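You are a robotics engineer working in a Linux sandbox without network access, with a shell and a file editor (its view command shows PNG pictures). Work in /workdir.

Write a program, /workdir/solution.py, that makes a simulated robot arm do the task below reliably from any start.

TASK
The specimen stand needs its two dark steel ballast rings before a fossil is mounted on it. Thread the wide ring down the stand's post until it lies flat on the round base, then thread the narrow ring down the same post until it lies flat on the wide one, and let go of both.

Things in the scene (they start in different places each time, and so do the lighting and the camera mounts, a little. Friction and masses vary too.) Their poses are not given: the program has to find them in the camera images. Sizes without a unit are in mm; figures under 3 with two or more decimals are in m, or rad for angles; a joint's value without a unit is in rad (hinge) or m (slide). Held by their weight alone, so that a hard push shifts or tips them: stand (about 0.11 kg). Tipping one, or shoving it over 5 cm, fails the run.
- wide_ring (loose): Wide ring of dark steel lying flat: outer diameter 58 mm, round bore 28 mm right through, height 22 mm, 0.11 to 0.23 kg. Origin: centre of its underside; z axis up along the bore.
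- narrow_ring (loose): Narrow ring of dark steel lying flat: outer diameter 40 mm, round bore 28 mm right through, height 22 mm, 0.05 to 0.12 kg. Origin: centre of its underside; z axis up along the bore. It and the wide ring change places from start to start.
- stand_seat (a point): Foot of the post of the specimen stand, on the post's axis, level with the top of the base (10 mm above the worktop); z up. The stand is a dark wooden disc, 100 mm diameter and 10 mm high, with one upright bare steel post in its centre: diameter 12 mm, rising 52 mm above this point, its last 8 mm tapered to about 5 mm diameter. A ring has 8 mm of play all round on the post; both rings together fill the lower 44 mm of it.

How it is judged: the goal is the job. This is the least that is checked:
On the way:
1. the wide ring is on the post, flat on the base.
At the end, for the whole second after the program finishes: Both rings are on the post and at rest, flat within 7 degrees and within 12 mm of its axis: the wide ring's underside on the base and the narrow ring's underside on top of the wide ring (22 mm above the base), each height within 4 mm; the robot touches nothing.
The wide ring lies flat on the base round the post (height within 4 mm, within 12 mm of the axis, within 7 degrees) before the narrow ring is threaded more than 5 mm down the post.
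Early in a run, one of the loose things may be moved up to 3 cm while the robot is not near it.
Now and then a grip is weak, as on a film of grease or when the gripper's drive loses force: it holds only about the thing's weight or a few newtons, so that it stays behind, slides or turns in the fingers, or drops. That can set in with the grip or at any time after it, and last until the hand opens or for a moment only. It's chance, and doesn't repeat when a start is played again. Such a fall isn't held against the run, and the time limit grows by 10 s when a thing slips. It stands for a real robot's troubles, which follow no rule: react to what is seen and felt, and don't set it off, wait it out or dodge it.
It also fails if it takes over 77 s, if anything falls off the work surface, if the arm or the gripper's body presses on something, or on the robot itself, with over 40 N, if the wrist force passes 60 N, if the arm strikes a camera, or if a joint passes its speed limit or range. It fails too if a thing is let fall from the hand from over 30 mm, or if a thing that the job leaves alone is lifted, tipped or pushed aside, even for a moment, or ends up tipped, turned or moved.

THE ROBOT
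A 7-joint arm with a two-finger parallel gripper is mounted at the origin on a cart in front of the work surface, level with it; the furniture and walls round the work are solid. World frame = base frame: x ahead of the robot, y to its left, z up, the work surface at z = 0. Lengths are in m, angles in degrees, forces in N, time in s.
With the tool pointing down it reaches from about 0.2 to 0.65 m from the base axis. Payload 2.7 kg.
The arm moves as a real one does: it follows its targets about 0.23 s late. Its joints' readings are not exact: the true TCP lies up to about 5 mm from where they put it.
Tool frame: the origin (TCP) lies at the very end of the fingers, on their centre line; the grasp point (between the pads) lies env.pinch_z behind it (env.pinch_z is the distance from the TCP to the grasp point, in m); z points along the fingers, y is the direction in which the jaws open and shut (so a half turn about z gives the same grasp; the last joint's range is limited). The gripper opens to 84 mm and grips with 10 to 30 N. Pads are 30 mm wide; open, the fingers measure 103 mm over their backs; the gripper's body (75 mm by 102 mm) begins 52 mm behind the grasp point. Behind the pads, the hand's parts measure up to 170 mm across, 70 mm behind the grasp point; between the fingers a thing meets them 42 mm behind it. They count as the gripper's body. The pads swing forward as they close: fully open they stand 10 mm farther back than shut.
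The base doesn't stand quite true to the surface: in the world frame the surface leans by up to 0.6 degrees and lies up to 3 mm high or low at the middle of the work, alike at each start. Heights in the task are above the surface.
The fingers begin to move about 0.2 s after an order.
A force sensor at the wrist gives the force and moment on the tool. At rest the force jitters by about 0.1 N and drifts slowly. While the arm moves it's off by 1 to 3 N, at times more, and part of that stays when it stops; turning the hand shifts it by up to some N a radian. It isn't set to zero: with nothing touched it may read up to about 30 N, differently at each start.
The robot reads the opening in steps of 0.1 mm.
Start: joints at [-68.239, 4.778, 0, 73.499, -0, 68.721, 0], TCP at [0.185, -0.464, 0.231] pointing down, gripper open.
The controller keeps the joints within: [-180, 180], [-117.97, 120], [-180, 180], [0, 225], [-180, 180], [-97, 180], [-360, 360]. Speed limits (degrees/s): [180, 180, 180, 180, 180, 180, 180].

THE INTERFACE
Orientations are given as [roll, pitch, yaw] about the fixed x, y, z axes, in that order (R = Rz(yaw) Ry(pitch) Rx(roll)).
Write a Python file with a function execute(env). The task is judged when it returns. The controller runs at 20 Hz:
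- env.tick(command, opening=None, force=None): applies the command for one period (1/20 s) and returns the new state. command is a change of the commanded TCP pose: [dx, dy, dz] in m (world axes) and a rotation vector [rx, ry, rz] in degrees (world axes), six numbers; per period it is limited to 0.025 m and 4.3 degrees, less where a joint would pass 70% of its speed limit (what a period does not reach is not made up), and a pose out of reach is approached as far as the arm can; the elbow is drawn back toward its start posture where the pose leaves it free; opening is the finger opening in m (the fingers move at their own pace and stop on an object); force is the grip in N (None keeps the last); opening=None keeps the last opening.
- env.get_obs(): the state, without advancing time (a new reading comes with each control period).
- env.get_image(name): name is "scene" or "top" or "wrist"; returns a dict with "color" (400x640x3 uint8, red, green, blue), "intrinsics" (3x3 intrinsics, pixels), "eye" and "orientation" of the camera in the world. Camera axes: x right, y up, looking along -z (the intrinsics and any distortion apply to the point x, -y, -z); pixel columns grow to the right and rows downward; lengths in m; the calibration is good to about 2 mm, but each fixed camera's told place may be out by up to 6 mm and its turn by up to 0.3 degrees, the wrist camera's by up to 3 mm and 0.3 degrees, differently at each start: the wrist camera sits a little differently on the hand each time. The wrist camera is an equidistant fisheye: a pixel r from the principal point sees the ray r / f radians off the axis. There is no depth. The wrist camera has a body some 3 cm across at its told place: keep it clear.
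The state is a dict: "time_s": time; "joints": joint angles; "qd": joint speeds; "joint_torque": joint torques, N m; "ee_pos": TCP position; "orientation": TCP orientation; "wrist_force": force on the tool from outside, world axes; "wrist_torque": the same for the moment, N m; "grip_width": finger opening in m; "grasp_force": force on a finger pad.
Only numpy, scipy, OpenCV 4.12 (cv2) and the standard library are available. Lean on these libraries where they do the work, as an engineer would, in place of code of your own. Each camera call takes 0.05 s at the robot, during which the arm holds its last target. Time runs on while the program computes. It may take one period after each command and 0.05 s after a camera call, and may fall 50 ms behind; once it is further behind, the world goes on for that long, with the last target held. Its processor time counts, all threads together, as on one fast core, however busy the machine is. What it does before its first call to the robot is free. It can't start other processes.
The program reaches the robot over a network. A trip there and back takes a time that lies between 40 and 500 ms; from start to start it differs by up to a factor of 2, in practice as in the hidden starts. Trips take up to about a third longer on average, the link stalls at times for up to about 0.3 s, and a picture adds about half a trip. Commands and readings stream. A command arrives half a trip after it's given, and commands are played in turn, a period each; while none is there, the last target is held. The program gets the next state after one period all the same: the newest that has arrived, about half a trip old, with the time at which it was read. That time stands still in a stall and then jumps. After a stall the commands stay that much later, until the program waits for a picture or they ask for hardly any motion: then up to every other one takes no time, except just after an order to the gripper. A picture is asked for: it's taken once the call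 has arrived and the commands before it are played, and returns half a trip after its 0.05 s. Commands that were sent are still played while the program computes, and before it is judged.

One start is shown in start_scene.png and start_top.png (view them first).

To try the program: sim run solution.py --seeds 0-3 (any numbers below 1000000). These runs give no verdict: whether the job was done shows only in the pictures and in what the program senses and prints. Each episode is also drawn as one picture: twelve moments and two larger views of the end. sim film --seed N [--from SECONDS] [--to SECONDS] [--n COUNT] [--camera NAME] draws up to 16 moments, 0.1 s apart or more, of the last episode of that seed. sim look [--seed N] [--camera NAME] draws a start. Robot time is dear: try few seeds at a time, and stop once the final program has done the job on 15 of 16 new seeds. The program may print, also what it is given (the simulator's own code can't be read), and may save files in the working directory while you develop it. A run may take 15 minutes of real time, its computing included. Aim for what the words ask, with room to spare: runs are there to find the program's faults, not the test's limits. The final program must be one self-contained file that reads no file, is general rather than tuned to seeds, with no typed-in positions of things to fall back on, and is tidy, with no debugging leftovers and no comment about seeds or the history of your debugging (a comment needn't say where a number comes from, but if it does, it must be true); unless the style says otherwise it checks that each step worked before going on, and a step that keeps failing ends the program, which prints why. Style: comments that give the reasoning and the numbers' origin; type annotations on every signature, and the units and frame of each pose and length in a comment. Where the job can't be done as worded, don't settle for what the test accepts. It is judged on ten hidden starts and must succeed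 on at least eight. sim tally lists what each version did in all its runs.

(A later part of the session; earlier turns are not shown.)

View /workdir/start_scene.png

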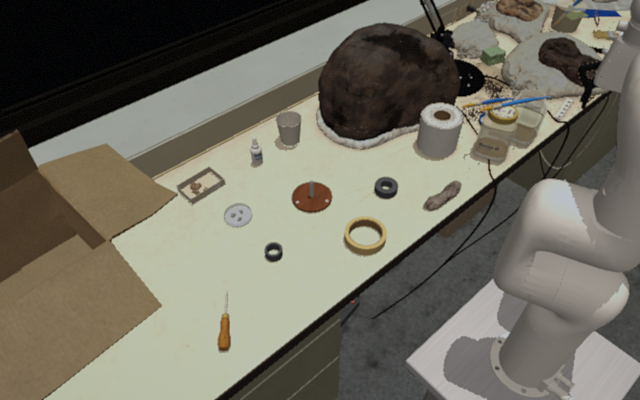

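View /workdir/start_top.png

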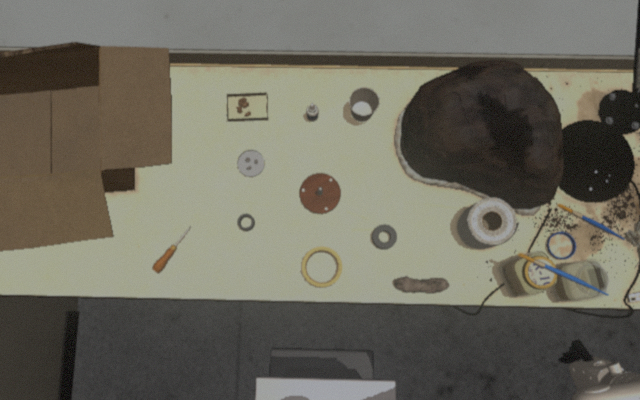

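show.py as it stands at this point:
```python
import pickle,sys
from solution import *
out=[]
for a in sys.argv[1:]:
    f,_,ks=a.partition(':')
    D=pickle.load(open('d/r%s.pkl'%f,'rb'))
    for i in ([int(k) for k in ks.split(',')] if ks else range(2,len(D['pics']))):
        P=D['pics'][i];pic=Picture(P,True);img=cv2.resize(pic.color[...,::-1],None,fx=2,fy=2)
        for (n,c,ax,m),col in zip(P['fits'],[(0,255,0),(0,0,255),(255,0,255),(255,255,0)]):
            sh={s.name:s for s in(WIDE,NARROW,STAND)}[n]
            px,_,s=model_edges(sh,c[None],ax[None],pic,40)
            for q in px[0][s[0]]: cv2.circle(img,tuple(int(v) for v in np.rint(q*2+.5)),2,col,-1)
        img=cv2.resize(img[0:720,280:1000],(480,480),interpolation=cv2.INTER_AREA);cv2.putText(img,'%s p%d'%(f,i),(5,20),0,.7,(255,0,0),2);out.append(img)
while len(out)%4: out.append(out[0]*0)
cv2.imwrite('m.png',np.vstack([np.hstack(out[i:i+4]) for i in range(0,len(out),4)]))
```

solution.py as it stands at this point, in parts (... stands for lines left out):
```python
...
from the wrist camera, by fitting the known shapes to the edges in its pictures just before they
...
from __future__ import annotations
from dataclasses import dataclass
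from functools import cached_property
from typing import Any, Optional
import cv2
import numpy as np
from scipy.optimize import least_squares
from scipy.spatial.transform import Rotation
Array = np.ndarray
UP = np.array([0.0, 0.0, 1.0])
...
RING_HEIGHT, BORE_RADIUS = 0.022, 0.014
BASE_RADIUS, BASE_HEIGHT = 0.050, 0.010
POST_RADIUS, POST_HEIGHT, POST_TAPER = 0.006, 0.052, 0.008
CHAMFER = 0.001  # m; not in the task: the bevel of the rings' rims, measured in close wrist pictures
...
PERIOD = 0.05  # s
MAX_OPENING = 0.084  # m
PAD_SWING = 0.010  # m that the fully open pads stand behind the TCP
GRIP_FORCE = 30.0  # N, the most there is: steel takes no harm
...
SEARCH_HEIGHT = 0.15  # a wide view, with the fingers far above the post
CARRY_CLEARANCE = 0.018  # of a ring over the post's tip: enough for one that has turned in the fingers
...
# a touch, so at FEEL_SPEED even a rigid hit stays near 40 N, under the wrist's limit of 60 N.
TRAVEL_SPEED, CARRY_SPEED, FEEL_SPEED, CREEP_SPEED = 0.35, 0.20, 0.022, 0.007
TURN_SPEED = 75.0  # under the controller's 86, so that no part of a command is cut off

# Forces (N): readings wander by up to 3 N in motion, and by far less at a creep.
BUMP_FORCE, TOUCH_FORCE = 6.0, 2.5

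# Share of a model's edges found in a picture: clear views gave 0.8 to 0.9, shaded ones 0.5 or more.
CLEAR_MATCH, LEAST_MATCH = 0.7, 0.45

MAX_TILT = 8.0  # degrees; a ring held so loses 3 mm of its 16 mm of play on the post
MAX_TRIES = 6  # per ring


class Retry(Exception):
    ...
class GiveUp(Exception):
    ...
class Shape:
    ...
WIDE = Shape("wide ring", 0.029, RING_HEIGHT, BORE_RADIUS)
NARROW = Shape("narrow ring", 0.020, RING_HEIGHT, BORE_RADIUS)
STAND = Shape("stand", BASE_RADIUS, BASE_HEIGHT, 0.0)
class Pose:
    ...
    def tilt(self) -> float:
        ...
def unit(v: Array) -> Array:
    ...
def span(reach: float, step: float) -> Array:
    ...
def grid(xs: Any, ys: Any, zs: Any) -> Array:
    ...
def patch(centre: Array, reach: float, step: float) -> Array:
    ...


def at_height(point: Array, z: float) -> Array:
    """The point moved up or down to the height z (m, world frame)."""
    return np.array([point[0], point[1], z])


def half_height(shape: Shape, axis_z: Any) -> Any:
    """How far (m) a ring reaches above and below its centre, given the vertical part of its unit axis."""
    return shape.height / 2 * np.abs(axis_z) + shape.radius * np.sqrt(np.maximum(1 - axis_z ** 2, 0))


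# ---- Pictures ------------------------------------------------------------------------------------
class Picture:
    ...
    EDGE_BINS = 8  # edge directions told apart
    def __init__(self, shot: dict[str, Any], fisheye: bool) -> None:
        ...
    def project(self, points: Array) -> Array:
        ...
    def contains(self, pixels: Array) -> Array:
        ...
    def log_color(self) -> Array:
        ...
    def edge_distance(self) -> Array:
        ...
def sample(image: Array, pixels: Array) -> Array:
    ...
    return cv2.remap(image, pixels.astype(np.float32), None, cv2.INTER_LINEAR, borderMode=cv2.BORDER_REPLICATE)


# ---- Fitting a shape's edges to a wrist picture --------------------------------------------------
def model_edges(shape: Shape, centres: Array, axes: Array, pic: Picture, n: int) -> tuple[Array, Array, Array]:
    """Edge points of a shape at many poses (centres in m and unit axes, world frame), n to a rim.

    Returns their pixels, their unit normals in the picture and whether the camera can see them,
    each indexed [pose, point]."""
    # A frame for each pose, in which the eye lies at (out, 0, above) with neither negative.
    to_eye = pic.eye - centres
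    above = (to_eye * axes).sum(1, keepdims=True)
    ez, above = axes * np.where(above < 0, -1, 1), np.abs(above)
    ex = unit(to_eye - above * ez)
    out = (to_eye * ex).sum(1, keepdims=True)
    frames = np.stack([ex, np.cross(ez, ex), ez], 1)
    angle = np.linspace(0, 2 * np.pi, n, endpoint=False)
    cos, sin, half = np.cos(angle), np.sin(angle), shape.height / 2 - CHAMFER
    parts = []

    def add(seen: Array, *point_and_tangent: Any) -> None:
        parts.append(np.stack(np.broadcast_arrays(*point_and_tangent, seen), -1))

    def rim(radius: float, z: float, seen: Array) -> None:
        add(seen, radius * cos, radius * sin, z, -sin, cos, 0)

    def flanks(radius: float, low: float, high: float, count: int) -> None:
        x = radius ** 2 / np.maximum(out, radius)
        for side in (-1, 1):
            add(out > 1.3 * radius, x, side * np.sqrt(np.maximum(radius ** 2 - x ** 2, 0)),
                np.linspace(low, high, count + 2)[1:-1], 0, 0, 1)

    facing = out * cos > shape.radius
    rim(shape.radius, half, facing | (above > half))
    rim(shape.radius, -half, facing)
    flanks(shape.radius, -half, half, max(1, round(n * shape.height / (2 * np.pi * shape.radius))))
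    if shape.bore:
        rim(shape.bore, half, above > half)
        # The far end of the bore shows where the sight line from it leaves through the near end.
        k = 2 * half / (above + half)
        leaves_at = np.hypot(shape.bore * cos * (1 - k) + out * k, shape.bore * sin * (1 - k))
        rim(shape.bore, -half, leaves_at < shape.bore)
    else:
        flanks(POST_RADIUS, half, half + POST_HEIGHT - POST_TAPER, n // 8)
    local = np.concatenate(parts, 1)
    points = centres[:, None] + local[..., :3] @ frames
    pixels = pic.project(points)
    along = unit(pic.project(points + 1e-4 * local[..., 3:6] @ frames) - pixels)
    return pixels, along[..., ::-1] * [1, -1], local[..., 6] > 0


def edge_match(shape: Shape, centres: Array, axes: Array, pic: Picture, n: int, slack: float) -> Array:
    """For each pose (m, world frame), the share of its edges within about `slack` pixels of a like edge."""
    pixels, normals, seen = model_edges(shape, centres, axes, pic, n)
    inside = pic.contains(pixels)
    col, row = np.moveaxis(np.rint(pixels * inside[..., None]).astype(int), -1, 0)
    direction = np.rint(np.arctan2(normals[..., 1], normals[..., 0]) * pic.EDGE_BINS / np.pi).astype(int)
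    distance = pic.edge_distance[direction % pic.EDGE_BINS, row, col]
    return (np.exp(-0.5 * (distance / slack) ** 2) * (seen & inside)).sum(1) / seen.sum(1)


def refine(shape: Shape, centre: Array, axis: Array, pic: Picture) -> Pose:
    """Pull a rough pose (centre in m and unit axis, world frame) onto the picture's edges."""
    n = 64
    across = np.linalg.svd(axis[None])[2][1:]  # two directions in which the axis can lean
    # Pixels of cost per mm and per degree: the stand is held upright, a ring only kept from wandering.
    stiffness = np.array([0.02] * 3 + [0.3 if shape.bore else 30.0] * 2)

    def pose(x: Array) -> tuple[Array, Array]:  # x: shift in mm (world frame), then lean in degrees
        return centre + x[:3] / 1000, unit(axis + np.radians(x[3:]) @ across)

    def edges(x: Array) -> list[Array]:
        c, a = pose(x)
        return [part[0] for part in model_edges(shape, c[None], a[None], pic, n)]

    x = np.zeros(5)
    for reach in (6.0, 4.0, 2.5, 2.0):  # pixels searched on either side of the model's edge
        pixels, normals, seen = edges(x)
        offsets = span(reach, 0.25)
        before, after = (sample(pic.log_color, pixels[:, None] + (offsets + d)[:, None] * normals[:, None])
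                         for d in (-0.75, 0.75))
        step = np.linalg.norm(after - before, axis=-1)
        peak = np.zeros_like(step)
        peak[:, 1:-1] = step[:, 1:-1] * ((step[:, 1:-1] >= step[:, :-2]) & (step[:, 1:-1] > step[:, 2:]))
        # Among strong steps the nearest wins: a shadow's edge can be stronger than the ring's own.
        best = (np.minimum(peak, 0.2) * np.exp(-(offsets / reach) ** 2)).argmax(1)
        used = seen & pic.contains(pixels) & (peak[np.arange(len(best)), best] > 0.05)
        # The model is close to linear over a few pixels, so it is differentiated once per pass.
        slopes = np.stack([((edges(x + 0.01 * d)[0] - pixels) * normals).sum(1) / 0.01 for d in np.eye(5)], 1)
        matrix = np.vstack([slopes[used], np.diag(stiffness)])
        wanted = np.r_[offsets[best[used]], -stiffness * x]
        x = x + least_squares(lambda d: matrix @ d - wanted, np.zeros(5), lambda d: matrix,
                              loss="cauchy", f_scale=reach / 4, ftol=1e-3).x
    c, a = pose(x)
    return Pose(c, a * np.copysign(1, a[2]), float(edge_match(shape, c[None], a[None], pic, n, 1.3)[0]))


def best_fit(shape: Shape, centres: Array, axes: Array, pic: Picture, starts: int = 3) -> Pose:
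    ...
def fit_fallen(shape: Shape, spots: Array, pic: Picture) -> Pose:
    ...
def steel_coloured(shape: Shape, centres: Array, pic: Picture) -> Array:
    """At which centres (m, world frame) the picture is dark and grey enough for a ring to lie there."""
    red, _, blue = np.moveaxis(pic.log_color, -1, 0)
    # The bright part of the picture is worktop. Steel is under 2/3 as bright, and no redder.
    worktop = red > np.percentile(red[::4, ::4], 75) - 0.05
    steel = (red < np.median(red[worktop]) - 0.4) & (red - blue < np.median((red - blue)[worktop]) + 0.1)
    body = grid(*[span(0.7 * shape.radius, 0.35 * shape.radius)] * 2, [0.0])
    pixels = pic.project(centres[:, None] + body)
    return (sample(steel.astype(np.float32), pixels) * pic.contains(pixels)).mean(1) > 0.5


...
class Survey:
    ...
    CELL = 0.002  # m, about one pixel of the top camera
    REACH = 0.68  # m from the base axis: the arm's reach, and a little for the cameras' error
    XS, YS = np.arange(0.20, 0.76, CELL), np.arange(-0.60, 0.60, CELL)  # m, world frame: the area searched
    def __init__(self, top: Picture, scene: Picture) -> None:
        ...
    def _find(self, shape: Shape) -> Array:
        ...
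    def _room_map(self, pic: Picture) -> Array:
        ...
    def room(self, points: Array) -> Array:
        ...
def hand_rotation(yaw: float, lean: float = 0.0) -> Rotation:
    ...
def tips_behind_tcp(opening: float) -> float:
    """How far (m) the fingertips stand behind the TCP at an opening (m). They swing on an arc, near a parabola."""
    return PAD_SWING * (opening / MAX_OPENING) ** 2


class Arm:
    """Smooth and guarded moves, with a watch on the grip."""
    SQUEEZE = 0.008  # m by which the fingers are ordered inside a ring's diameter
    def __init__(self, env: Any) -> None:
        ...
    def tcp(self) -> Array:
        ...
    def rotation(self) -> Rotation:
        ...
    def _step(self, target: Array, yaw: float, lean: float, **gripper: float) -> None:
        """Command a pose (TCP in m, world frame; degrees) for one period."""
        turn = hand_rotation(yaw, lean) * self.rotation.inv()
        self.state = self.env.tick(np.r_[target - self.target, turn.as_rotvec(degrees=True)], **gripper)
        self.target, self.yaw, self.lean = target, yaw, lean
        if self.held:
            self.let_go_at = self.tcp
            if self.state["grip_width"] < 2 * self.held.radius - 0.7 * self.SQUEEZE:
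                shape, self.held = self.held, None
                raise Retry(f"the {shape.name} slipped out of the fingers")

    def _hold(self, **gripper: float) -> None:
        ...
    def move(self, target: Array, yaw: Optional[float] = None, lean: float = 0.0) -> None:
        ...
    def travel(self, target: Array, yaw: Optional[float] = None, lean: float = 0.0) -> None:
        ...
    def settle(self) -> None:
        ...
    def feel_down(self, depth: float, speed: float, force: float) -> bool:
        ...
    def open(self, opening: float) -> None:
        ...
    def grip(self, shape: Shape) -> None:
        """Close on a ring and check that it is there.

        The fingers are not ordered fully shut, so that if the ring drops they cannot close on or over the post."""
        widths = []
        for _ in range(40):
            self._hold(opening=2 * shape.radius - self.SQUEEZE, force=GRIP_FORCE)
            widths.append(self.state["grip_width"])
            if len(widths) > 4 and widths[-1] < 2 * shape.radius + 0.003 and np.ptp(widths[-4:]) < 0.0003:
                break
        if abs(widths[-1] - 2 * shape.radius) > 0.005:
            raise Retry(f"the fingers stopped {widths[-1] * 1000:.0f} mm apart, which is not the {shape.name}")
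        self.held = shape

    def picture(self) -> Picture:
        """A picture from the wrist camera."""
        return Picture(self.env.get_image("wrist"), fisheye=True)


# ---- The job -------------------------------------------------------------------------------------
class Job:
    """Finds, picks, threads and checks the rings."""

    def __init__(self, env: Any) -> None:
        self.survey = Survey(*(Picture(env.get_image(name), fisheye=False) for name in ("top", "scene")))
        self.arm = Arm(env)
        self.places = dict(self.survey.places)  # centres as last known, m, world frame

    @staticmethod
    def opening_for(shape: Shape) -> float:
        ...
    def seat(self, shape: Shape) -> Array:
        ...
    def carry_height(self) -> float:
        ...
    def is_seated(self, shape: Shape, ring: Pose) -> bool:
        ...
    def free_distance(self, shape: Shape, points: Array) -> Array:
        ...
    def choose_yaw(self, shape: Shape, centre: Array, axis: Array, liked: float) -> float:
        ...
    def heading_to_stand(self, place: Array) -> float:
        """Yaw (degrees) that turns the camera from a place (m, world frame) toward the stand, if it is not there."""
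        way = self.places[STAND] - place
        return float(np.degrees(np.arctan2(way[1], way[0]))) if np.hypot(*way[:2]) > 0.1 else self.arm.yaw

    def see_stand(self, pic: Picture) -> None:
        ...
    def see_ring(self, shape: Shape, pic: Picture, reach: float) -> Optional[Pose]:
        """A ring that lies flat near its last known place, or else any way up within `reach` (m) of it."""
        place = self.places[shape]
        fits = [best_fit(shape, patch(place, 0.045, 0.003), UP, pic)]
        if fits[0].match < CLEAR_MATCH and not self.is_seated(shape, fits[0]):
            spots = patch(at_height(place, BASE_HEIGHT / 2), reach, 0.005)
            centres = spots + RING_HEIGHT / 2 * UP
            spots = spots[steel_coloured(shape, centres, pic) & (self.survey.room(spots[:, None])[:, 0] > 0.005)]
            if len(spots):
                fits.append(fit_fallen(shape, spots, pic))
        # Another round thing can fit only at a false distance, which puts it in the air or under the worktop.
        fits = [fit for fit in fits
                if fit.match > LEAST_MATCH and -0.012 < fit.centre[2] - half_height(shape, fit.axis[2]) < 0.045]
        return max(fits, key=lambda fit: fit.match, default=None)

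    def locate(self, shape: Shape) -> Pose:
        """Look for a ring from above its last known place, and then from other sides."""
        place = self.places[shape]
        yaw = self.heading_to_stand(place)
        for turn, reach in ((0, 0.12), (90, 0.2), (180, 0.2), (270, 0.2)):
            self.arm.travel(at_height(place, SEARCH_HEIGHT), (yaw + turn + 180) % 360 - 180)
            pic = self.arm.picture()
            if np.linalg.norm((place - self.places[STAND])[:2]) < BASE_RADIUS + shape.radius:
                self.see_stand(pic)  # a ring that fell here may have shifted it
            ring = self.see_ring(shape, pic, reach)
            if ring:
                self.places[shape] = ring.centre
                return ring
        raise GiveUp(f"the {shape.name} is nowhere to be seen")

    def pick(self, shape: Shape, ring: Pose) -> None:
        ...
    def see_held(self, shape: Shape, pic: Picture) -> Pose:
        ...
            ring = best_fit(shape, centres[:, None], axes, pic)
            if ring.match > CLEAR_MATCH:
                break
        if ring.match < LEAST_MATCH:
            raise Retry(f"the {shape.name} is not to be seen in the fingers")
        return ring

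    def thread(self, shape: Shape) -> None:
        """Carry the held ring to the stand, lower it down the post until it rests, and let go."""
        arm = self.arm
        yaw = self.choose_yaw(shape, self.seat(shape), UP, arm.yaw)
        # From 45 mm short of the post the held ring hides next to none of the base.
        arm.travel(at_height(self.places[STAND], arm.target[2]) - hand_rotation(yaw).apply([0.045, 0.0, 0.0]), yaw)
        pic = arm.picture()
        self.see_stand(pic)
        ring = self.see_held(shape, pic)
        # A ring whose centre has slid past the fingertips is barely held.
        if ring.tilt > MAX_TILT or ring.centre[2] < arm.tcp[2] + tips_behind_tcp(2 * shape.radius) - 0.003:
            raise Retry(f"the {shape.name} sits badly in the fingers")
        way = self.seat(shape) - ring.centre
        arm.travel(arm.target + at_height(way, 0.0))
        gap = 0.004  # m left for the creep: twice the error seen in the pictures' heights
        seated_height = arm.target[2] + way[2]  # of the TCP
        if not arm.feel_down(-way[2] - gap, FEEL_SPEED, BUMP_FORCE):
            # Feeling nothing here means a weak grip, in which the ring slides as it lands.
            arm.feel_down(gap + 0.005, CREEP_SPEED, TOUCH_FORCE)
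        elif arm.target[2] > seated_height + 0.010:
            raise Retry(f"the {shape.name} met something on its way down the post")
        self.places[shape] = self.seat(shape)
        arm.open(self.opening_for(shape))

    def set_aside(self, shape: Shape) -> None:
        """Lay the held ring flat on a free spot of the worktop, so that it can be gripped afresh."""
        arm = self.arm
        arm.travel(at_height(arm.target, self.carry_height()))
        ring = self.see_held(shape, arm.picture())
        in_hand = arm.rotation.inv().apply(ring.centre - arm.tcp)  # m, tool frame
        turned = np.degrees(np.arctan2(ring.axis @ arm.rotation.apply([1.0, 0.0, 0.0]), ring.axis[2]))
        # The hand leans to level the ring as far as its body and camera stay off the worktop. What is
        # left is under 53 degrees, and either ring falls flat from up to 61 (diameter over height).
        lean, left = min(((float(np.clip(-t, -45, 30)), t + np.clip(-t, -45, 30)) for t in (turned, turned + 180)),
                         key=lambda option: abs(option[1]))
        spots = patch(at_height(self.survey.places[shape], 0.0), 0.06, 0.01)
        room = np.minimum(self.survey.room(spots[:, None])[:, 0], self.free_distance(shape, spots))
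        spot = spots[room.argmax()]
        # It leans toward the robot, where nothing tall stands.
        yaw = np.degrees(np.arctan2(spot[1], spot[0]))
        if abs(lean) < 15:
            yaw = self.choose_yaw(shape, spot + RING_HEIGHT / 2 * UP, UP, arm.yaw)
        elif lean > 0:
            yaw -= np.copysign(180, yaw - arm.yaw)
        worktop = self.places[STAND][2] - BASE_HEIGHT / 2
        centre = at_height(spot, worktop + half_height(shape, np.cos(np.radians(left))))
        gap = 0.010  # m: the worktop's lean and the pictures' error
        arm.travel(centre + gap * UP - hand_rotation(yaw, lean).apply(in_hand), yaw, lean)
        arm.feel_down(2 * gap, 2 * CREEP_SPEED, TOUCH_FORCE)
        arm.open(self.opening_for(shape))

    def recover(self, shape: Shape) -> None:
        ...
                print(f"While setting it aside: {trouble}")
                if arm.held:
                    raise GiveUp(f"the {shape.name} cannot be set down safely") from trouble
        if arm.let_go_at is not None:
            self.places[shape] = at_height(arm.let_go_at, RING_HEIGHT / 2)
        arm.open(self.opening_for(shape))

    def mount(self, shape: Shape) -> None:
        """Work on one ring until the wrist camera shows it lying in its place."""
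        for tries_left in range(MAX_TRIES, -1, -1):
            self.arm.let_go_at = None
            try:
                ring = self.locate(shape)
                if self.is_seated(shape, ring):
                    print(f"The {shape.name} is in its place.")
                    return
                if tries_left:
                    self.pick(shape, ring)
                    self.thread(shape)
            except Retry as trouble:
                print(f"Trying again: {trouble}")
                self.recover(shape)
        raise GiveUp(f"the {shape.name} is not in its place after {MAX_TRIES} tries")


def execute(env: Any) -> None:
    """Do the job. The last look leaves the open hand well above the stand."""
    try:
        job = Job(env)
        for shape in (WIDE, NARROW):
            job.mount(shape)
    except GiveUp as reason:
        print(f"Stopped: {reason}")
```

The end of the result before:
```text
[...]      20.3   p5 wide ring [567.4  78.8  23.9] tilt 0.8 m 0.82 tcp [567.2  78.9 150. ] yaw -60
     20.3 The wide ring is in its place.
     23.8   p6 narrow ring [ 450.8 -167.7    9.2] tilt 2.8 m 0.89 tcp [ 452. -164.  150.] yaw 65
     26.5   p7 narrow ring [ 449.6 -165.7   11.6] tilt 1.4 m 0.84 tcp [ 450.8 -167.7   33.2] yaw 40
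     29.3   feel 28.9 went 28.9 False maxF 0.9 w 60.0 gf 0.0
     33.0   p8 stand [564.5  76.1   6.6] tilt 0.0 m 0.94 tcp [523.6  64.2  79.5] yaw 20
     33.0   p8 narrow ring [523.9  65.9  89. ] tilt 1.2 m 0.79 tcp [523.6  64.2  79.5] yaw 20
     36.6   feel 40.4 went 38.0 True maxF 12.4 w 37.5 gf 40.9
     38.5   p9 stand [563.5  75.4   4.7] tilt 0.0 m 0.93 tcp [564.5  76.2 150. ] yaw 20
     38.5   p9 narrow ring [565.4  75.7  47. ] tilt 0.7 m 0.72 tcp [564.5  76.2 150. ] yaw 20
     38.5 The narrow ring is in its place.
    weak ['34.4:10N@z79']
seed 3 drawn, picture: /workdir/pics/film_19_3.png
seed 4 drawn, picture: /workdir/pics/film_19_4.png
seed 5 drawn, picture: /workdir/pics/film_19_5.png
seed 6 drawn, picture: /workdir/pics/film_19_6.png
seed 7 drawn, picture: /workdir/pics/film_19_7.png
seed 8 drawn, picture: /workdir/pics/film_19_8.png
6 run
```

```bash
cd /workdir; python3 show.py 98088:3,4,5,7,8,9,10,11 14395:4,8,9 87796:9
```

View /workdir/m.png

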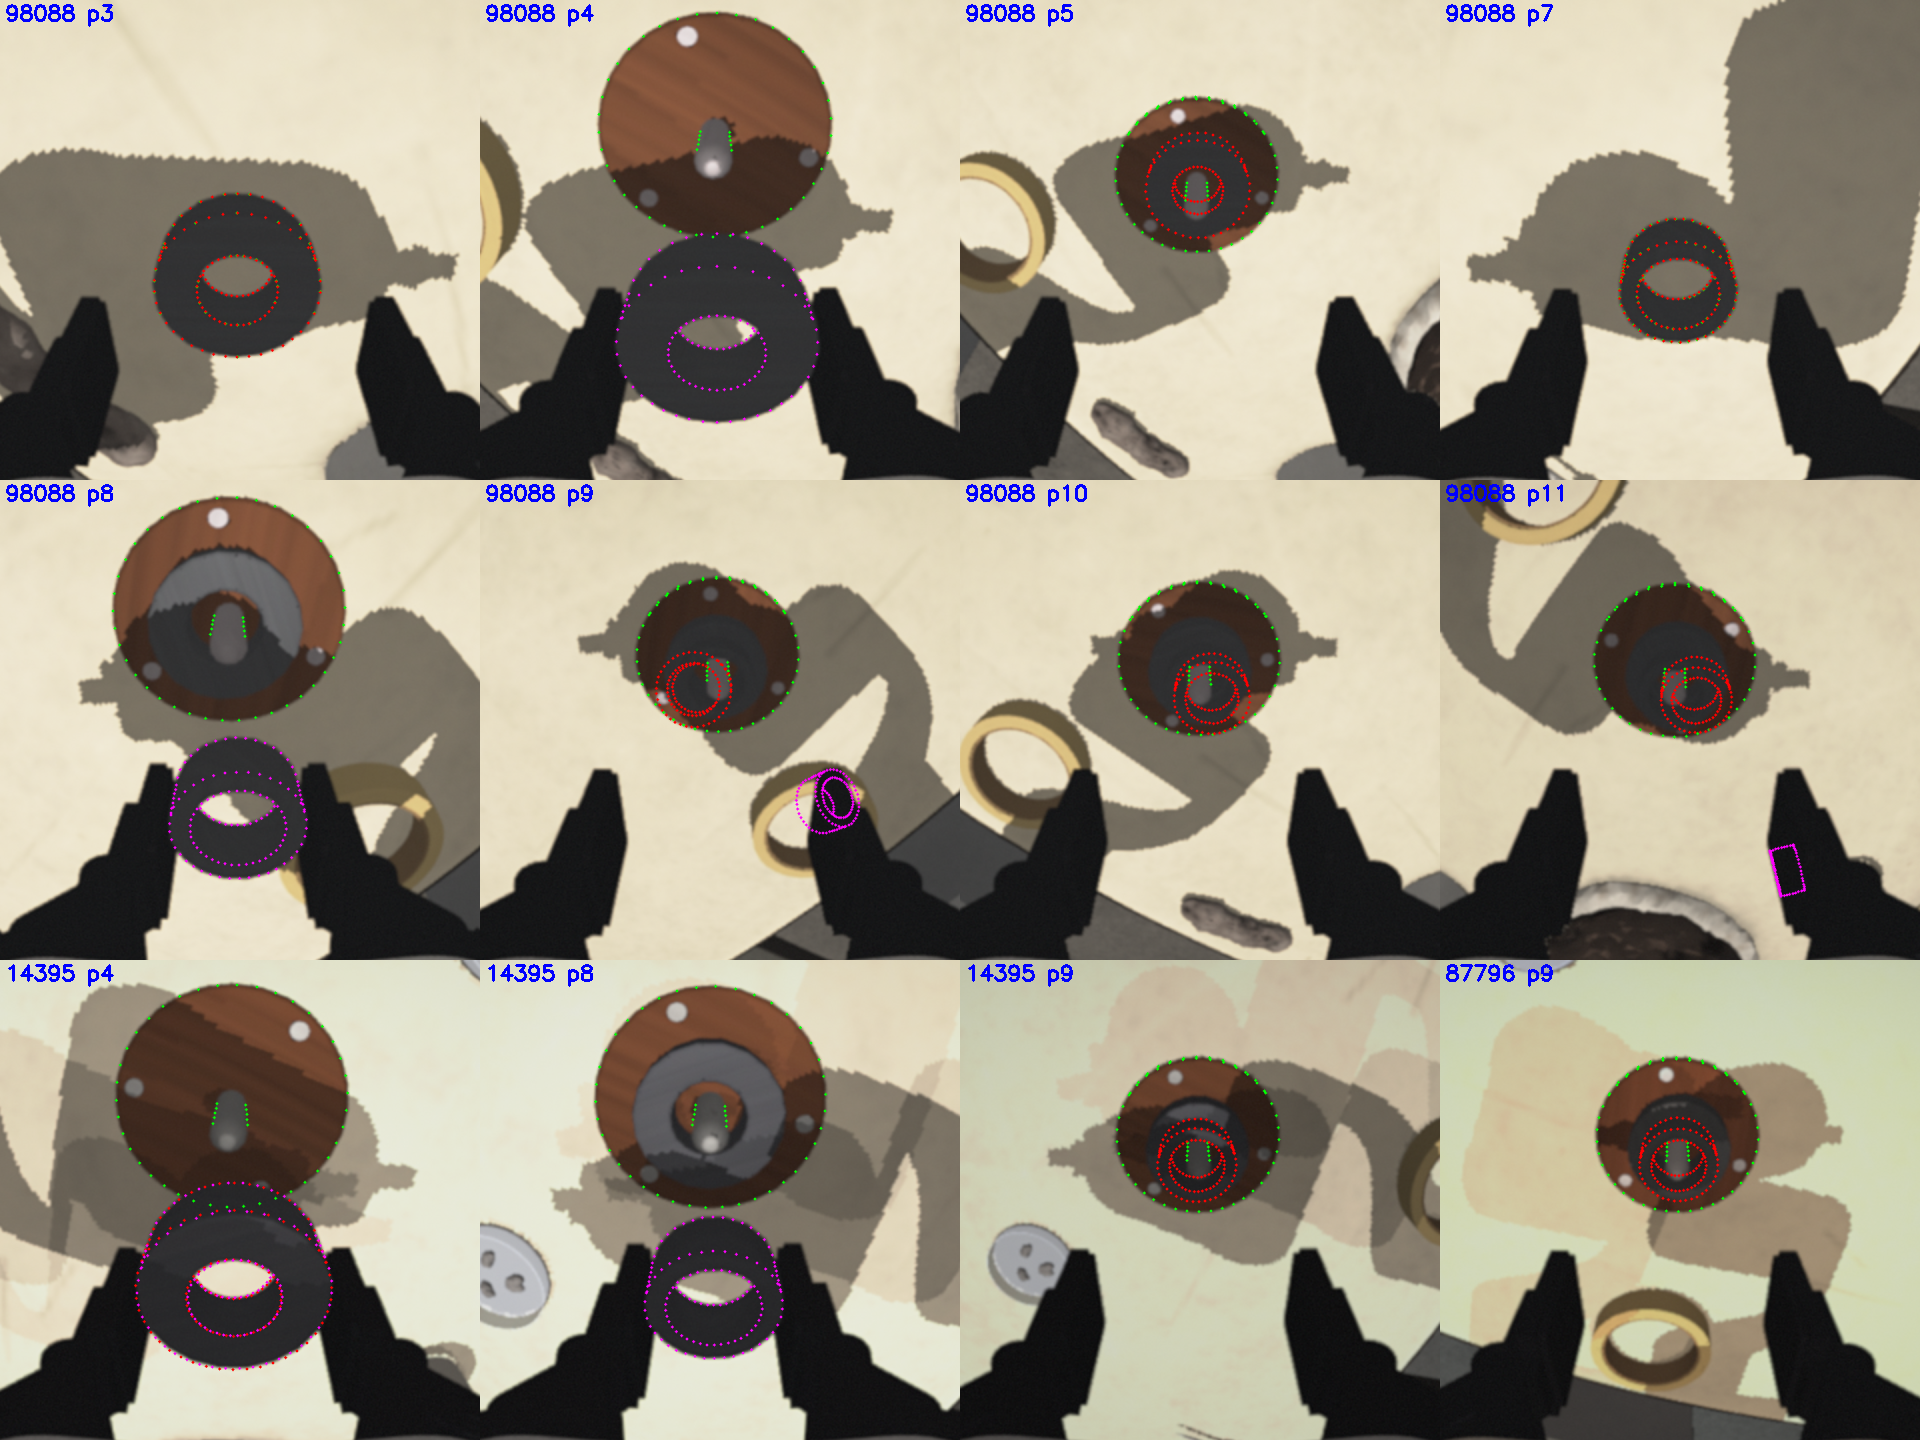

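```bash
cd /workdir; python3 - <<'E'
s=open('solution.py').read()
def rep(a,b):
    global s
    assert s.count(a)==1,a
    s=s.replace(a,b)
rep('''    Returns their pixels, their unit normals in the picture and whether the camera can see them,
    each indexed [pose, point]."""''','''    Returns their pixels, their unit normals in the picture and their weights, each indexed [pose, point].
    The weight is 1 on the outline, 0 where hidden, and small on a crease, which does not show in shade."""''')
i=s.index('    def add(seen');j=s.index('    else:\n        flanks(POST')
s=s[:i]+'''    crease = 0.3

    def add(weight: Array, *point_and_tangent: Any) -> None:
        parts.append(np.stack(np.broadcast_arrays(*point_and_tangent, weight), -1))

    def rim(radius: float, z: float, weight: Array) -> None:
        add(weight, radius * cos, radius * sin, z, -sin, cos, 0)

    def flanks(radius: float, low: float, high: float, count: int) -> None:
        x = radius ** 2 / np.maximum(out, radius)
        for side in (-1, 1):
            add(out > 1.3 * radius, x, side * np.sqrt(np.maximum(radius ** 2 - x ** 2, 0)),
                np.linspace(low, high, count + 2)[1:-1], 0, 0, 1)

    def through_bore(k: Array) -> Array:  # whether a sight line is in the bore the share k of the way to the eye
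        return np.hypot(shape.bore * cos * (1 - k) + out * k, shape.bore * sin * (1 - k)) < shape.bore

    wall_seen, face_seen = out * cos > shape.radius, above > half
    rim(shape.radius, half, np.where(wall_seen & face_seen, crease, wall_seen | face_seen))
    rim(shape.radius, -half, wall_seen)
    flanks(shape.radius, -half, half, max(1, round(n * shape.height / (2 * np.pi * shape.radius))))
    if shape.bore:
        # An end of the bore is outline where the sight line through it also passes the other end.
        rim(shape.bore, half, face_seen * np.where(through_bore(-2 * half / np.maximum(above - half, 1e-6)), 1, crease))
        rim(shape.bore, -half, through_bore(2 * half / (above + half)))
'''+s[j:]
rep("    parts = []\n\n    crease = 0.3\n","    crease = 0.3\n    parts = []\n")
rep("local[..., 6] > 0\n","local[..., 6]\n")
rep("    pixels, normals, seen = model_edges(shape, centres, axes, pic, n)","    pixels, normals, weights = model_edges(shape, centres, axes, pic, n)")
rep("(seen & inside)).sum(1) / seen.sum(1)","weights * inside).sum(1) / weights.sum(1)")
rep("pixels, normals, seen = edges(x)","pixels, normals, weights = edges(x)")
rep("used = seen & pic","used = (weights > 0) & pic")
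rep("SQUEEZE = 0.008","SQUEEZE = 0.010")
rep('''self.state["grip_width"] < 2 * self.held.radius - 0.7 * self.SQUEEZE:''','''self.state["grip_width"] < 2 * self.held.radius - 0.7 * self.SQUEEZE and self.state["grasp_force"] < 1:''')
rep('''        self.held = shape

''','''        if self.state["grasp_force"] < GRIP_FORCE / 2:
            raise Retry(f"the grip on the {shape.name} is only {self.state['grasp_force']:.0f} N")
        self.held = shape

''')
rep('''        return Picture(self.env.get_image("wrist"), fisheye=True)
''','''        return Picture(self.env.get_image("wrist"), fisheye=True)

    def in_plain_view(self, points: Array, pic: Picture) -> Array:
        """Which points (m, world frame) show ahead of the fingers or between them, and not behind the hand."""
        half = self.state["grip_width"] / 2
        # Tool frame, m: the pads' front corners, and the gripper body's front edge.
        corners = [(0.015, -half, 0.0), (0.015, half, 0.0), (0.038, 0.0, -0.071)]
        left, right, body = pic.project(self.tcp + self.rotation.apply(corners))
        col, row = pic.project(points).T
        margin = 20  # pixels, about a distant ring's radius
        between = (col > left[0] + 1.5 * margin) & (col < right[0] - 1.5 * margin) & (row < body[1] - margin)
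        return (row < left[1] - margin) | between
''')
rep('''            spots = spots[steel_coloured(shape, centres, pic) & (self.survey.room(spots[:, None])[:, 0] > 0.005)]
''','''            spots = spots[self.arm.in_plain_view(centres, pic) & steel_coloured(shape, centres, pic)
                          & (self.survey.room(spots[:, None])[:, 0] > 0.005)]
''')
i=s.index('    def locate(');j=s.index('    def pick(')
s=s[:i]+'''    def look(self, shape: Shape, viewpoint: Array, yaw: float, reach: float) -> Optional[Pose]:
        """Look for a ring within `reach` (m) of its last known place, from over a point (m, world frame)."""
        self.arm.travel(at_height(viewpoint, SEARCH_HEIGHT), yaw)
        pic = self.arm.picture()
        if np.hypot(*(self.places[shape] - self.places[STAND])[:2]) < BASE_RADIUS + shape.radius:
            self.see_stand(pic)  # a ring that fell here may have shifted it
        return self.see_ring(shape, pic, reach)

    def locate(self, shape: Shape) -> Pose:
        """Look for a ring from above, and then from three sides, where the hand's shadow falls elsewhere."""
        place = self.places[shape]
        ring = self.look(shape, place, self.heading_to_stand(place), 0.12)
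        for side in heading(place) + np.array([180, 105, -105]):  # degrees; none is farther from the robot
            if ring is None:
                # The picture is widest along the jaws' axis, so that is turned toward the place.
                yaw = min(((side + turn) % 360 - 180 for turn in (90, 270)), key=lambda y: abs(y - self.arm.yaw))
                ring = self.look(shape, place + hand_rotation(side).apply([0.12, 0.0, 0.0]), yaw, 0.2)
        if ring is None:
            raise GiveUp(f"the {shape.name} is nowhere to be seen")
        self.places[shape] = ring.centre
        return ring

'''+s[j:]
rep('''def half_height(''','''def heading(v: Array) -> float:
    """Direction of a vector (world frame) seen from above, degrees from the x axis."""
    return float(np.degrees(np.arctan2(v[1], v[0])))


def half_height(''')
rep("float(np.degrees(np.arctan2(way[1], way[0]))) if","heading(way) if")
rep("yaw = np.degrees(np.arctan2(spot[1], spot[0]))","yaw = heading(spot)")
rep('''    def thread(self, shape: Shape) -> None:
        """Carry the held ring to the stand, lower it down the post until it rests, and let go."""''','''    def thread(self, shape: Shape) -> bool:
        """Carry the held ring to the stand, lower it down the post and let go.

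        Returns whether it was felt to land at the right height, still in the fingers."""''')
i=s.index('        if not arm.feel_down(-way[2]');j=s.index('    def set_aside')
s=s[:i]+'''        landed = (arm.feel_down(-way[2] - gap, FEEL_SPEED, BUMP_FORCE)
                  or arm.feel_down(gap + 0.005, CREEP_SPEED, TOUCH_FORCE))
        too_high = arm.target[2] - seated_height
        if too_high > 0.012:  # more than the ring can have slid down the pads
            raise Retry(f"the {shape.name} met something on its way down the post")
        self.places[shape] = self.seat(shape)
        arm.open(self.opening_for(shape))
        return landed and too_high < gap

    def stays_seated(self, shape: Shape) -> bool:
        """Rise clear of a ring that was felt to land, and see that nothing speaks against it.

        In shade the narrow ring cannot be told from the wide one, and then the touch has to do."""
        ring = self.look(shape, self.places[shape], self.arm.yaw, 0.0)
        return ring is None or ring.match < CLEAR_MATCH or self.is_seated(shape, ring)

'''+s[j:]
i=s.index('    def mount(');j=s.index('def execute(')
s=s[:i]+'''    def mount(self, shape: Shape) -> None:
        """Work on one ring until it lies in its place."""
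        for _ in range(MAX_TRIES):
            self.arm.let_go_at = None
            try:
                ring = self.locate(shape)
                if self.is_seated(shape, ring):
                    return
                self.pick(shape, ring)
                if self.thread(shape) and self.stays_seated(shape):
                    return
            except Retry as trouble:
                print(f"Trying again: {trouble}")
                self.recover(shape)
        raise GiveUp(f"the {shape.name} is not in its place after {MAX_TRIES} tries")


'''+s[j:]
rep('''            job.mount(shape)
''','''            job.mount(shape)
            print(f"The {shape.name} is in its place.")
''')
open('solution.py','w').write(s)
E
sed -i 's/px\[0\]\[s\[0\]\]/px[0][s[0]>0]/' show.py
cat > t4.py <<'E'
import pickle,glob
from solution import *
np.set_printoptions(precision=2,suppress=True,linewidth=200)
SH={s.name:s for s in(WIDE,NARROW,STAND)}
for f in sorted(glob.glob('d/r*.pkl')):
    D=pickle.load(open(f,'rb'));r=[];st=[]
    for P in D['pics'][2:]:
        pic=Picture(P,True)
        for n,c,a,m in P['fits']:
            if n=='stand': continue
            r.append(edge_match(SH[n],c[None],a[None],pic,64,1.3)[0])
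            if m>.5 and c[2]<.03:
                red,_,blue=np.moveaxis(pic.log_color,-1,0);w=red>np.percentile(red[::4,::4],75)-.05
                t=np.linspace(0,6.28,20);px=pic.project(c+np.c_[np.cos(t),np.sin(t),0*t]*(SH[n].radius+.014)/2+.011*UP)[None]
                st.append((np.percentile(sample(red,px),80)-np.median(red[w]),np.percentile(sample(red-blue,px),80)-np.median((red-blue)[w])))
    print(f,np.array(r),'max shade/tint',np.max(st,0))
E
python3 t4.py
```

```text
d/r14395.pkl [0.9  0.83 0.75 0.74 0.82 0.91 0.83 0.83 0.76 0.76 0.5 ] max shade/tint [-0.97 -0.13]
d/r24219.pkl [0.88 0.82 0.84 0.84 0.87 0.84 0.75 0.73] max shade/tint [-0.77 -0.24]
d/r56787.pkl [0.92 0.84 0.78 0.82 0.94 0.89 0.8  0.63] max shade/tint [-0.73 -0.  ]
d/r77637.pkl [0.88 0.83 0.71 0.83 0.91 0.89 0.73 0.74] max shade/tint [-0.72 -0.08]
d/r86561.pkl [0.9  0.81 0.74 0.84 0.92 0.79 0.7  0.74] max shade/tint [-0.71 -0.01]
d/r87796.pkl [0.91 0.81 0.72 0.83 0.92 0.9  0.78 0.66] max shade/tint [-0.84 -0.04]
d/r98088.pkl [0.87 0.79 0.79 0.7  0.7  0.77 0.87 0.84 0.83 0.74 0.74 0.22 0.31 0.18 0.23 0.78] max shade/tint [-0.29 -0.  ]
```

```bash
cd /workdir; python3 - <<'E'
s=open('solution.py').read()
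s=s.replace('''# Share of a model's edges found in a picture: clear views gave 0.8 to 0.9, shaded ones 0.5 or more.
CLEAR_MATCH, LEAST_MATCH = 0.7, 0.45''','''# Share of a model's edges found in a picture. In trials a ring against the worktop gave 0.7 to 0.9,
# and the narrow one against the wide one 0.5 to 0.75 where any light fell on them.
CLEAR_MATCH, LEAST_MATCH = 0.68, 0.5''')
s=s.replace("np.median((red - blue)[worktop]) + 0.1)","np.median((red - blue)[worktop]) + 0.06)")
open('solution.py','w').write(s)
E
cat > inj.py <<'E'
# PLAN: ring name -> (distance of TCP from post axis below which, height below which) to drop it, once
_J={}
_ji=Job.__init__
def _init(s,e): _ji(s,e); _J['j']=s
Job.__init__=_init
_st={'n':0}
def INJECT(E,c,k):
    j=_J.get('j')
    if j is None: return c,k
    a=j.arm
    if _st['n']>0:
        _st['n']-=1
        if _st['n']==0: return c,dict(opening=_st['w']-.01)
        return c,k
    if a.held and a.held.name in PLAN:
        d,z=PLAN[a.held.name]
        if np.hypot(*(a.target-j.places[STAND])[:2])<d and a.target[2]<z and a.target[2]>.04:
            del PLAN[a.held.name]; print('INJECT',a.target*1e3); _st.update(n=5,w=2*a.held.radius); return c,dict(opening=2*a.held.radius+.004)
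    return c,k
E
mk(){ cat solution.py wrap.py inj.py > dbg.py; echo "PLAN=$1" >> dbg.py; }
mk "{'wide ring':(.047,1),'narrow ring':(.003,.07)}"; sim run dbg.py --seeds 3
mk "{'narrow ring':(.047,1)}"; sim run dbg.py --seeds 11
mk "{'wide ring':(.13,1),'narrow ring':(.13,1)}"; sim run dbg.py --seeds 12
```

```text
seed 3: ran (59.12 s, 4.07 s of it while the program computed)
  peaks (forces smoothed over 0.04 s; joint_speed as a share of its limit): {'wrist_N': 21.46, 'joint_speed': 0.49}
  printed:
    d/r98088.pkl
      4.5   p2 wide ring [ 481.8 -196.2    9.4] tilt 4.2 m 0.87 tcp [ 504. -196.  150.] yaw 76
      6.8   p3 wide ring [ 482.  -195.3   12.7] tilt 1.9 m 0.78 tcp [ 481.7 -196.2   34.5] yaw 60
      9.2   feel 31.6 went 31.6 False maxF 1.3 w 78.0 gf 0.0
     11.6 INJECT [525.3 -55.7  80. ]
     12.2   p4 stand [545.4 -15.    6.4] tilt 0.0 m 0.97 tcp [525.5 -55.   79.9] yaw 60
     12.2   p4 wide ring [531.2 -44.3 103.7] tilt 0.5 m 0.17 tcp [525.5 -55.   79.9] yaw 60
     12.2   p4 wide ring [531.2 -45.6 102.9] tilt 50.3 m 0.27 tcp [525.5 -55.   79.9] yaw 60
     12.2 Trying again: the wide ring is not to be seen in the fingers
     12.8 While setting it aside: the wide ring slipped out of the fingers
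     14.4   p5 stand [545.  -15.1   4.7] tilt 0.0 m 0.98 tcp [525.5 -55.  150. ] yaw 60
     14.4   p5 wide ring [555.3 -57.4  -6.8] tilt 5.1 m 0.21 tcp [525.5 -55.  150. ] yaw 60
     14.4   p5 wide ring [ 508.  -131.1    8.8] tilt 1.9 m 0.88 tcp [525.5 -55.  150. ] yaw 60
     17.2   p6 wide ring [ 509.9 -128.3   13. ] tilt 2.2 m 0.80 tcp [ 508.  -131.1   32.7] yaw 80
     19.8   feel 29.5 went 29.5 False maxF 1.0 w 78.0 gf 0.0
     22.2   p7 stand [546.  -15.3   6.5] tilt 0.0 m 0.94 tcp [536.8 -59.4  79. ] yaw 80
     22.2   p7 wide ring [536.5 -59.1  89.4] tilt 1.9 m 0.72 tcp [536.8 -59.4  79. ] yaw 80
     26.7   feel 62.9 went 62.9 False maxF 1.1 w 57.7 gf 32.0
     27.4   feel 9.0 went 2.4 True maxF 3.5 w 57.7 gf 32.3
     29.2   p8 stand [545.7 -16.1   5.2] tilt 0.0 m 0.92 tcp [546.  -15.3 149.9] yaw 80
     29.2   p8 wide ring [546.5 -14.8  24.5] tilt 0.6 m 0.77 tcp [546.  -15.3 149.9] yaw 80
     29.2 The wide ring is in its place.
     33.0   p9 narrow ring [450.  215.7   8. ] tilt 4.4 m 0.86 tcp [450. 208. 150.] yaw -67
     35.2   p10 narrow ring [450.4 214.7  12.9] tilt 2.1 m 0.82 tcp [450.  215.7  32.5] yaw -70
     37.3   feel 26.9 went 26.9 False maxF 1.0 w 60.0 gf 0.0
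     40.6   p11 stand [546.7 -11.6   6.9] tilt 0.0 m 0.94 tcp [530.1  26.2  79.9] yaw -70
     40.6   p11 narrow ring [530.2  26.2  87.5] tilt 2.1 m 0.73 tcp [530.1  26.2  79.9] yaw -70
     42.5 INJECT [546.8 -11.6  69.2]
     43.3 Trying again: the narrow ring slipped out of the fingers
     45.1   p12 stand [561.1  -6.9   5.2] tilt 0.0 m 0.88 tcp [546.8 -11.6 150. ] yaw -70
     45.1   p12 narrow ring [569.4  13.7  19.3] tilt 12.8 m 0.29 tcp [546.8 -11.6 150. ] yaw -70
     45.1   p12 narrow ring [482.8 -46.7  28.8] tilt 65.5 m 0.51 tcp [546.8 -11.6 150. ] yaw -70
     48.6   p13 narrow ring [446.6  -5.3  31.3] tilt 1.7 m 0.20 tcp [482.8 -46.7  63.6] yaw -0
     48.6   p13 narrow ring [507.7 -17.8  42. ] tilt 75.9 m 0.29 tcp [482.8 -46.7  63.6] yaw -0
     48.6 Trying again: the narrow ring is not under the hand
     50.3   p14 narrow ring [528.3 -56.5  45. ] tilt 11.1 m 0.21 tcp [482.8 -46.7 150. ] yaw -0
     50.3   p14 narrow ring [563.1  -1.2  14.2] tilt 4.5 m 0.68 tcp [482.8 -46.7 150. ] yaw -0
     53.3   p15 narrow ring [568.7 -39.1  19.8] tilt 1.2 m 0.24 tcp [563.1  -1.1  38.7] yaw 40
     53.3   p15 narrow ring [561.    8.9  30.3] tilt 85.0 m 0.28 tcp [563.1  -1.1  38.7] yaw 40
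     53.3 Trying again: the narrow ring is not under the hand
     55.1   p16 stand [558.9 -11.2   5.2] tilt 0.0 m 0.92 tcp [563.2  -1.2 150. ] yaw 40
     55.1   p16 narrow ring [542.3  -9.2   6.6] tilt 3.5 m 0.27 tcp [563.2  -1.2 150. ] yaw 40
     55.1   p16 narrow ring [553.  -16.8  28.3] tilt 39.4 m 0.41 tcp [563.2  -1.2 150. ] yaw 40
     57.4   p17 stand [564.  -13.    3.3] tilt 0.0 m 0.69 tcp [443.2  -0.9 149.9] yaw 90
     57.4   p17 narrow ring [572.9 -10.2  40.6] tilt 0.7 m 0.69 tcp [443.2  -0.9 149.9] yaw 90
     57.4 The narrow ring is in its place.
    weak []
seed 3 drawn, picture: /workdir/pics/film_20_3.png
1 run
seed 11: ran (49.72 s, 1.68 s of it while the program computed)
  peaks (forces smoothed over 0.04 s; joint_speed as a share of its limit): {'wrist_N': 7.89, 'joint_speed': 0.45}
  printed:
    d/r64448.pkl
      4.9   p2 wide ring [459.3 244.6  11.2] tilt 2.7 m 0.91 tcp [446. 260. 150.] yaw -68
      7.1   p3 wide ring [460.5 245.9  12.5] tilt 1.3 m 0.84 tcp [459.3 244.6  35.6] yaw -80
      9.5   feel 32.8 went 32.8 False maxF 1.4 w 78.0 gf 0.0
     12.7   p4 stand [550.   22.1   5.2] tilt 0.0 m 0.89 tcp [533.9  62.3  79.6] yaw -80
     12.7   p4 wide ring [533.6  61.8  90.8] tilt 0.3 m 0.72 tcp [533.9  62.3  79.6] yaw -80
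     17.5   feel 65.6 went 65.6 False maxF 1.3 w 55.9 gf 32.7
     17.9   feel 9.0 went 0.9 True maxF 3.1 w 55.9 gf 33.0
     19.8   p5 stand [549.   22.7   3.7] tilt 0.0 m 0.94 tcp [550.   22.1 150. ] yaw -80
     19.8   p5 wide ring [549.8  21.7  23.4] tilt 0.3 m 0.84 tcp [550.   22.1 150. ] yaw -80
     19.8 The wide ring is in its place.
     23.8   p6 narrow ring [ 520.8 -159.5    9.3] tilt 2.4 m 0.92 tcp [ 512.  -151.9  150. ] yaw 78
     26.6   p7 narrow ring [ 524.7 -158.1   11. ] tilt 1.9 m 0.89 tcp [ 520.8 -159.5   33.2] yaw 120
     29.3   feel 29.5 went 29.5 False maxF 1.1 w 60.0 gf 0.0
     31.7 INJECT [571.2 -17.1  78.7]
     32.2   p8 stand [554.2  13.6   5.7] tilt 0.0 m 0.92 tcp [571.5 -16.3  78.7] yaw 120
     32.2   p8 narrow ring [578.4 -26.1  96.6] tilt 3.4 m 0.33 tcp [571.5 -16.3  78.7] yaw 120
     32.2   p8 narrow ring [577.3 -25.9  86.4] tilt 39.1 m 0.39 tcp [571.5 -16.3  78.7] yaw 120
     32.2 Trying again: the narrow ring is not to be seen in the fingers
     32.7 While setting it aside: the narrow ring slipped out of the fingers
     34.3   p9 stand [554.5  13.4   3.8] tilt 0.0 m 0.91 tcp [571.5 -16.2 150. ] yaw 120
     34.3   p9 narrow ring [562.8   1.2 -38.5] tilt 1.5 m 0.43 tcp [571.5 -16.2 150. ] yaw 120
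     34.3   p9 narrow ring [631.5 -84.1   8.1] tilt 2.6 m 0.92 tcp [571.5 -16.2 150. ] yaw 120
     36.9   p10 narrow ring [629.9 -79.7  13.2] tilt 1.9 m 0.89 tcp [631.5 -84.1  32. ] yaw 140
     39.4   feel 26.1 went 26.1 False maxF 0.9 w 60.0 gf 0.0
     41.8   p11 stand [555.6  15.6   5.6] tilt 0.0 m 0.94 tcp [593.3  -9.1  78.5] yaw 150
     41.8   p11 narrow ring [592.7  -8.3  87.6] tilt 1.1 m 0.82 tcp [593.3  -9.1  78.5] yaw 150
     45.4   feel 40.1 went 40.1 False maxF 1.6 w 38.2 gf 31.8
     46.1   feel 9.0 went 1.4 True maxF 5.2 w 38.2 gf 32.3
     48.0   p12 stand [556.6  15.5   3.8] tilt 0.0 m 0.90 tcp [555.7  15.7 150. ] yaw 150
     48.0   p12 narrow ring [557.   16.1  44.4] tilt 1.7 m 0.74 tcp [555.7  15.7 150. ] yaw 150
     48.0 The narrow ring is in its place.
    weak []
seed 11 drawn, picture: /workdir/pics/film_21_11.png
1 run
seed 12: ran (56.98 s, 1.46 s of it while the program computed)
  peaks (forces smoothed over 0.04 s; joint_speed as a share of its limit): {'wrist_N': 6.44, 'joint_speed': 0.45}
  printed:
    d/r09318.pkl
      4.8   p2 wide ring [ 515.5 -136.9   10.2] tilt 2.9 m 0.89 tcp [ 515.9 -126.   150. ] yaw 78
      7.4   p3 wide ring [ 516.7 -135.7   15.1] tilt 0.8 m 0.76 tcp [ 515.4 -136.9   34.6] yaw 100
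      9.7   feel 29.3 went 29.3 False maxF 1.2 w 78.0 gf 0.0
     11.7 INJECT [543.7 -46.3  80. ]
     12.4 Trying again: the wide ring slipped out of the fingers
     14.5   p4 stand [581.4  79.1   5.8] tilt 0.0 m 0.82 tcp [560.2   7.9 150. ] yaw 100
     14.5   p4 wide ring [525.1 -25.7   9.8] tilt 2.9 m 0.91 tcp [560.2   7.9 150. ] yaw 100
     16.8   p5 wide ring [525.1 -23.1  15.1] tilt 0.7 m 0.80 tcp [525.1 -25.7  34.3] yaw 70
     19.5   feel 29.0 went 29.0 False maxF 1.5 w 78.0 gf 0.0
     22.0   p6 stand [580.9  78.9   7.6] tilt 0.0 m 0.89 tcp [588.8  34.8  80.2] yaw 100
     22.0   p6 wide ring [588.2  35.1  90.5] tilt 0.1 m 0.73 tcp [588.8  34.8  80.2] yaw 100
     26.7   feel 62.9 went 62.9 False maxF 1.2 w 56.5 gf 32.5
     27.2   feel 9.0 went 1.1 True maxF 3.8 w 56.5 gf 32.9
     29.1   p7 stand [581.2  77.9   5.7] tilt 0.0 m 0.94 tcp [580.9  78.9 150. ] yaw 100
     29.1   p7 wide ring [581.5  78.7  24.8] tilt 1.2 m 0.83 tcp [580.9  78.9 150. ] yaw 100
     29.1 The wide ring is in its place.
     33.0   p8 narrow ring [475.2 193.7  10.8] tilt 3.2 m 0.89 tcp [476. 198. 150.] yaw -49
     35.4   p9 narrow ring [475.3 193.7  13.1] tilt 1.2 m 0.88 tcp [475.1 193.7  34.9] yaw -50
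     37.6   feel 29.0 went 29.0 False maxF 0.9 w 60.0 gf 0.0
     39.1 INJECT [498.7 174.7  80.7]
     39.8 Trying again: the narrow ring slipped out of the fingers
     41.8   p10 stand [582.3  81.1   5.7] tilt 0.0 m 0.83 tcp [546.  136.6 150. ] yaw -70
     41.8   p10 narrow ring [542.4 183.2   9.2] tilt 2.9 m 0.91 tcp [546.  136.6 150. ] yaw -70
     44.0   p11 narrow ring [541.9 180.3  14.5] tilt 0.7 m 0.88 tcp [542.3 183.2  33.2] yaw -50
     46.5   feel 25.9 went 25.9 False maxF 1.1 w 60.0 gf 0.0
     49.2   p12 stand [580.9  80.7   7.4] tilt 0.0 m 0.92 tcp [537.8  88.8  80.5] yaw -10
     49.2   p12 narrow ring [539.   89.2  90.7] tilt 0.9 m 0.74 tcp [537.8  88.8  80.5] yaw -10
     52.9   feel 41.3 went 41.3 False maxF 0.9 w 38.4 gf 17.6
     53.4   feel 9.0 went 0.1 True maxF 2.8 w 38.4 gf 17.6
     55.2   p13 stand [579.8  80.9   5.6] tilt 0.0 m 0.93 tcp [580.9  80.7 150. ] yaw -10
     55.2   p13 narrow ring [580.7  80.6  49.3] tilt 0.5 m 0.73 tcp [580.9  80.7 150. ] yaw -10
     55.2 The narrow ring is in its place.
    weak ['12.0:17N@z79', '39.5:18N@z80', '47.3:18N@z8']
seed 12 drawn, picture: /workdir/pics/film_22_12.png
1 run
```

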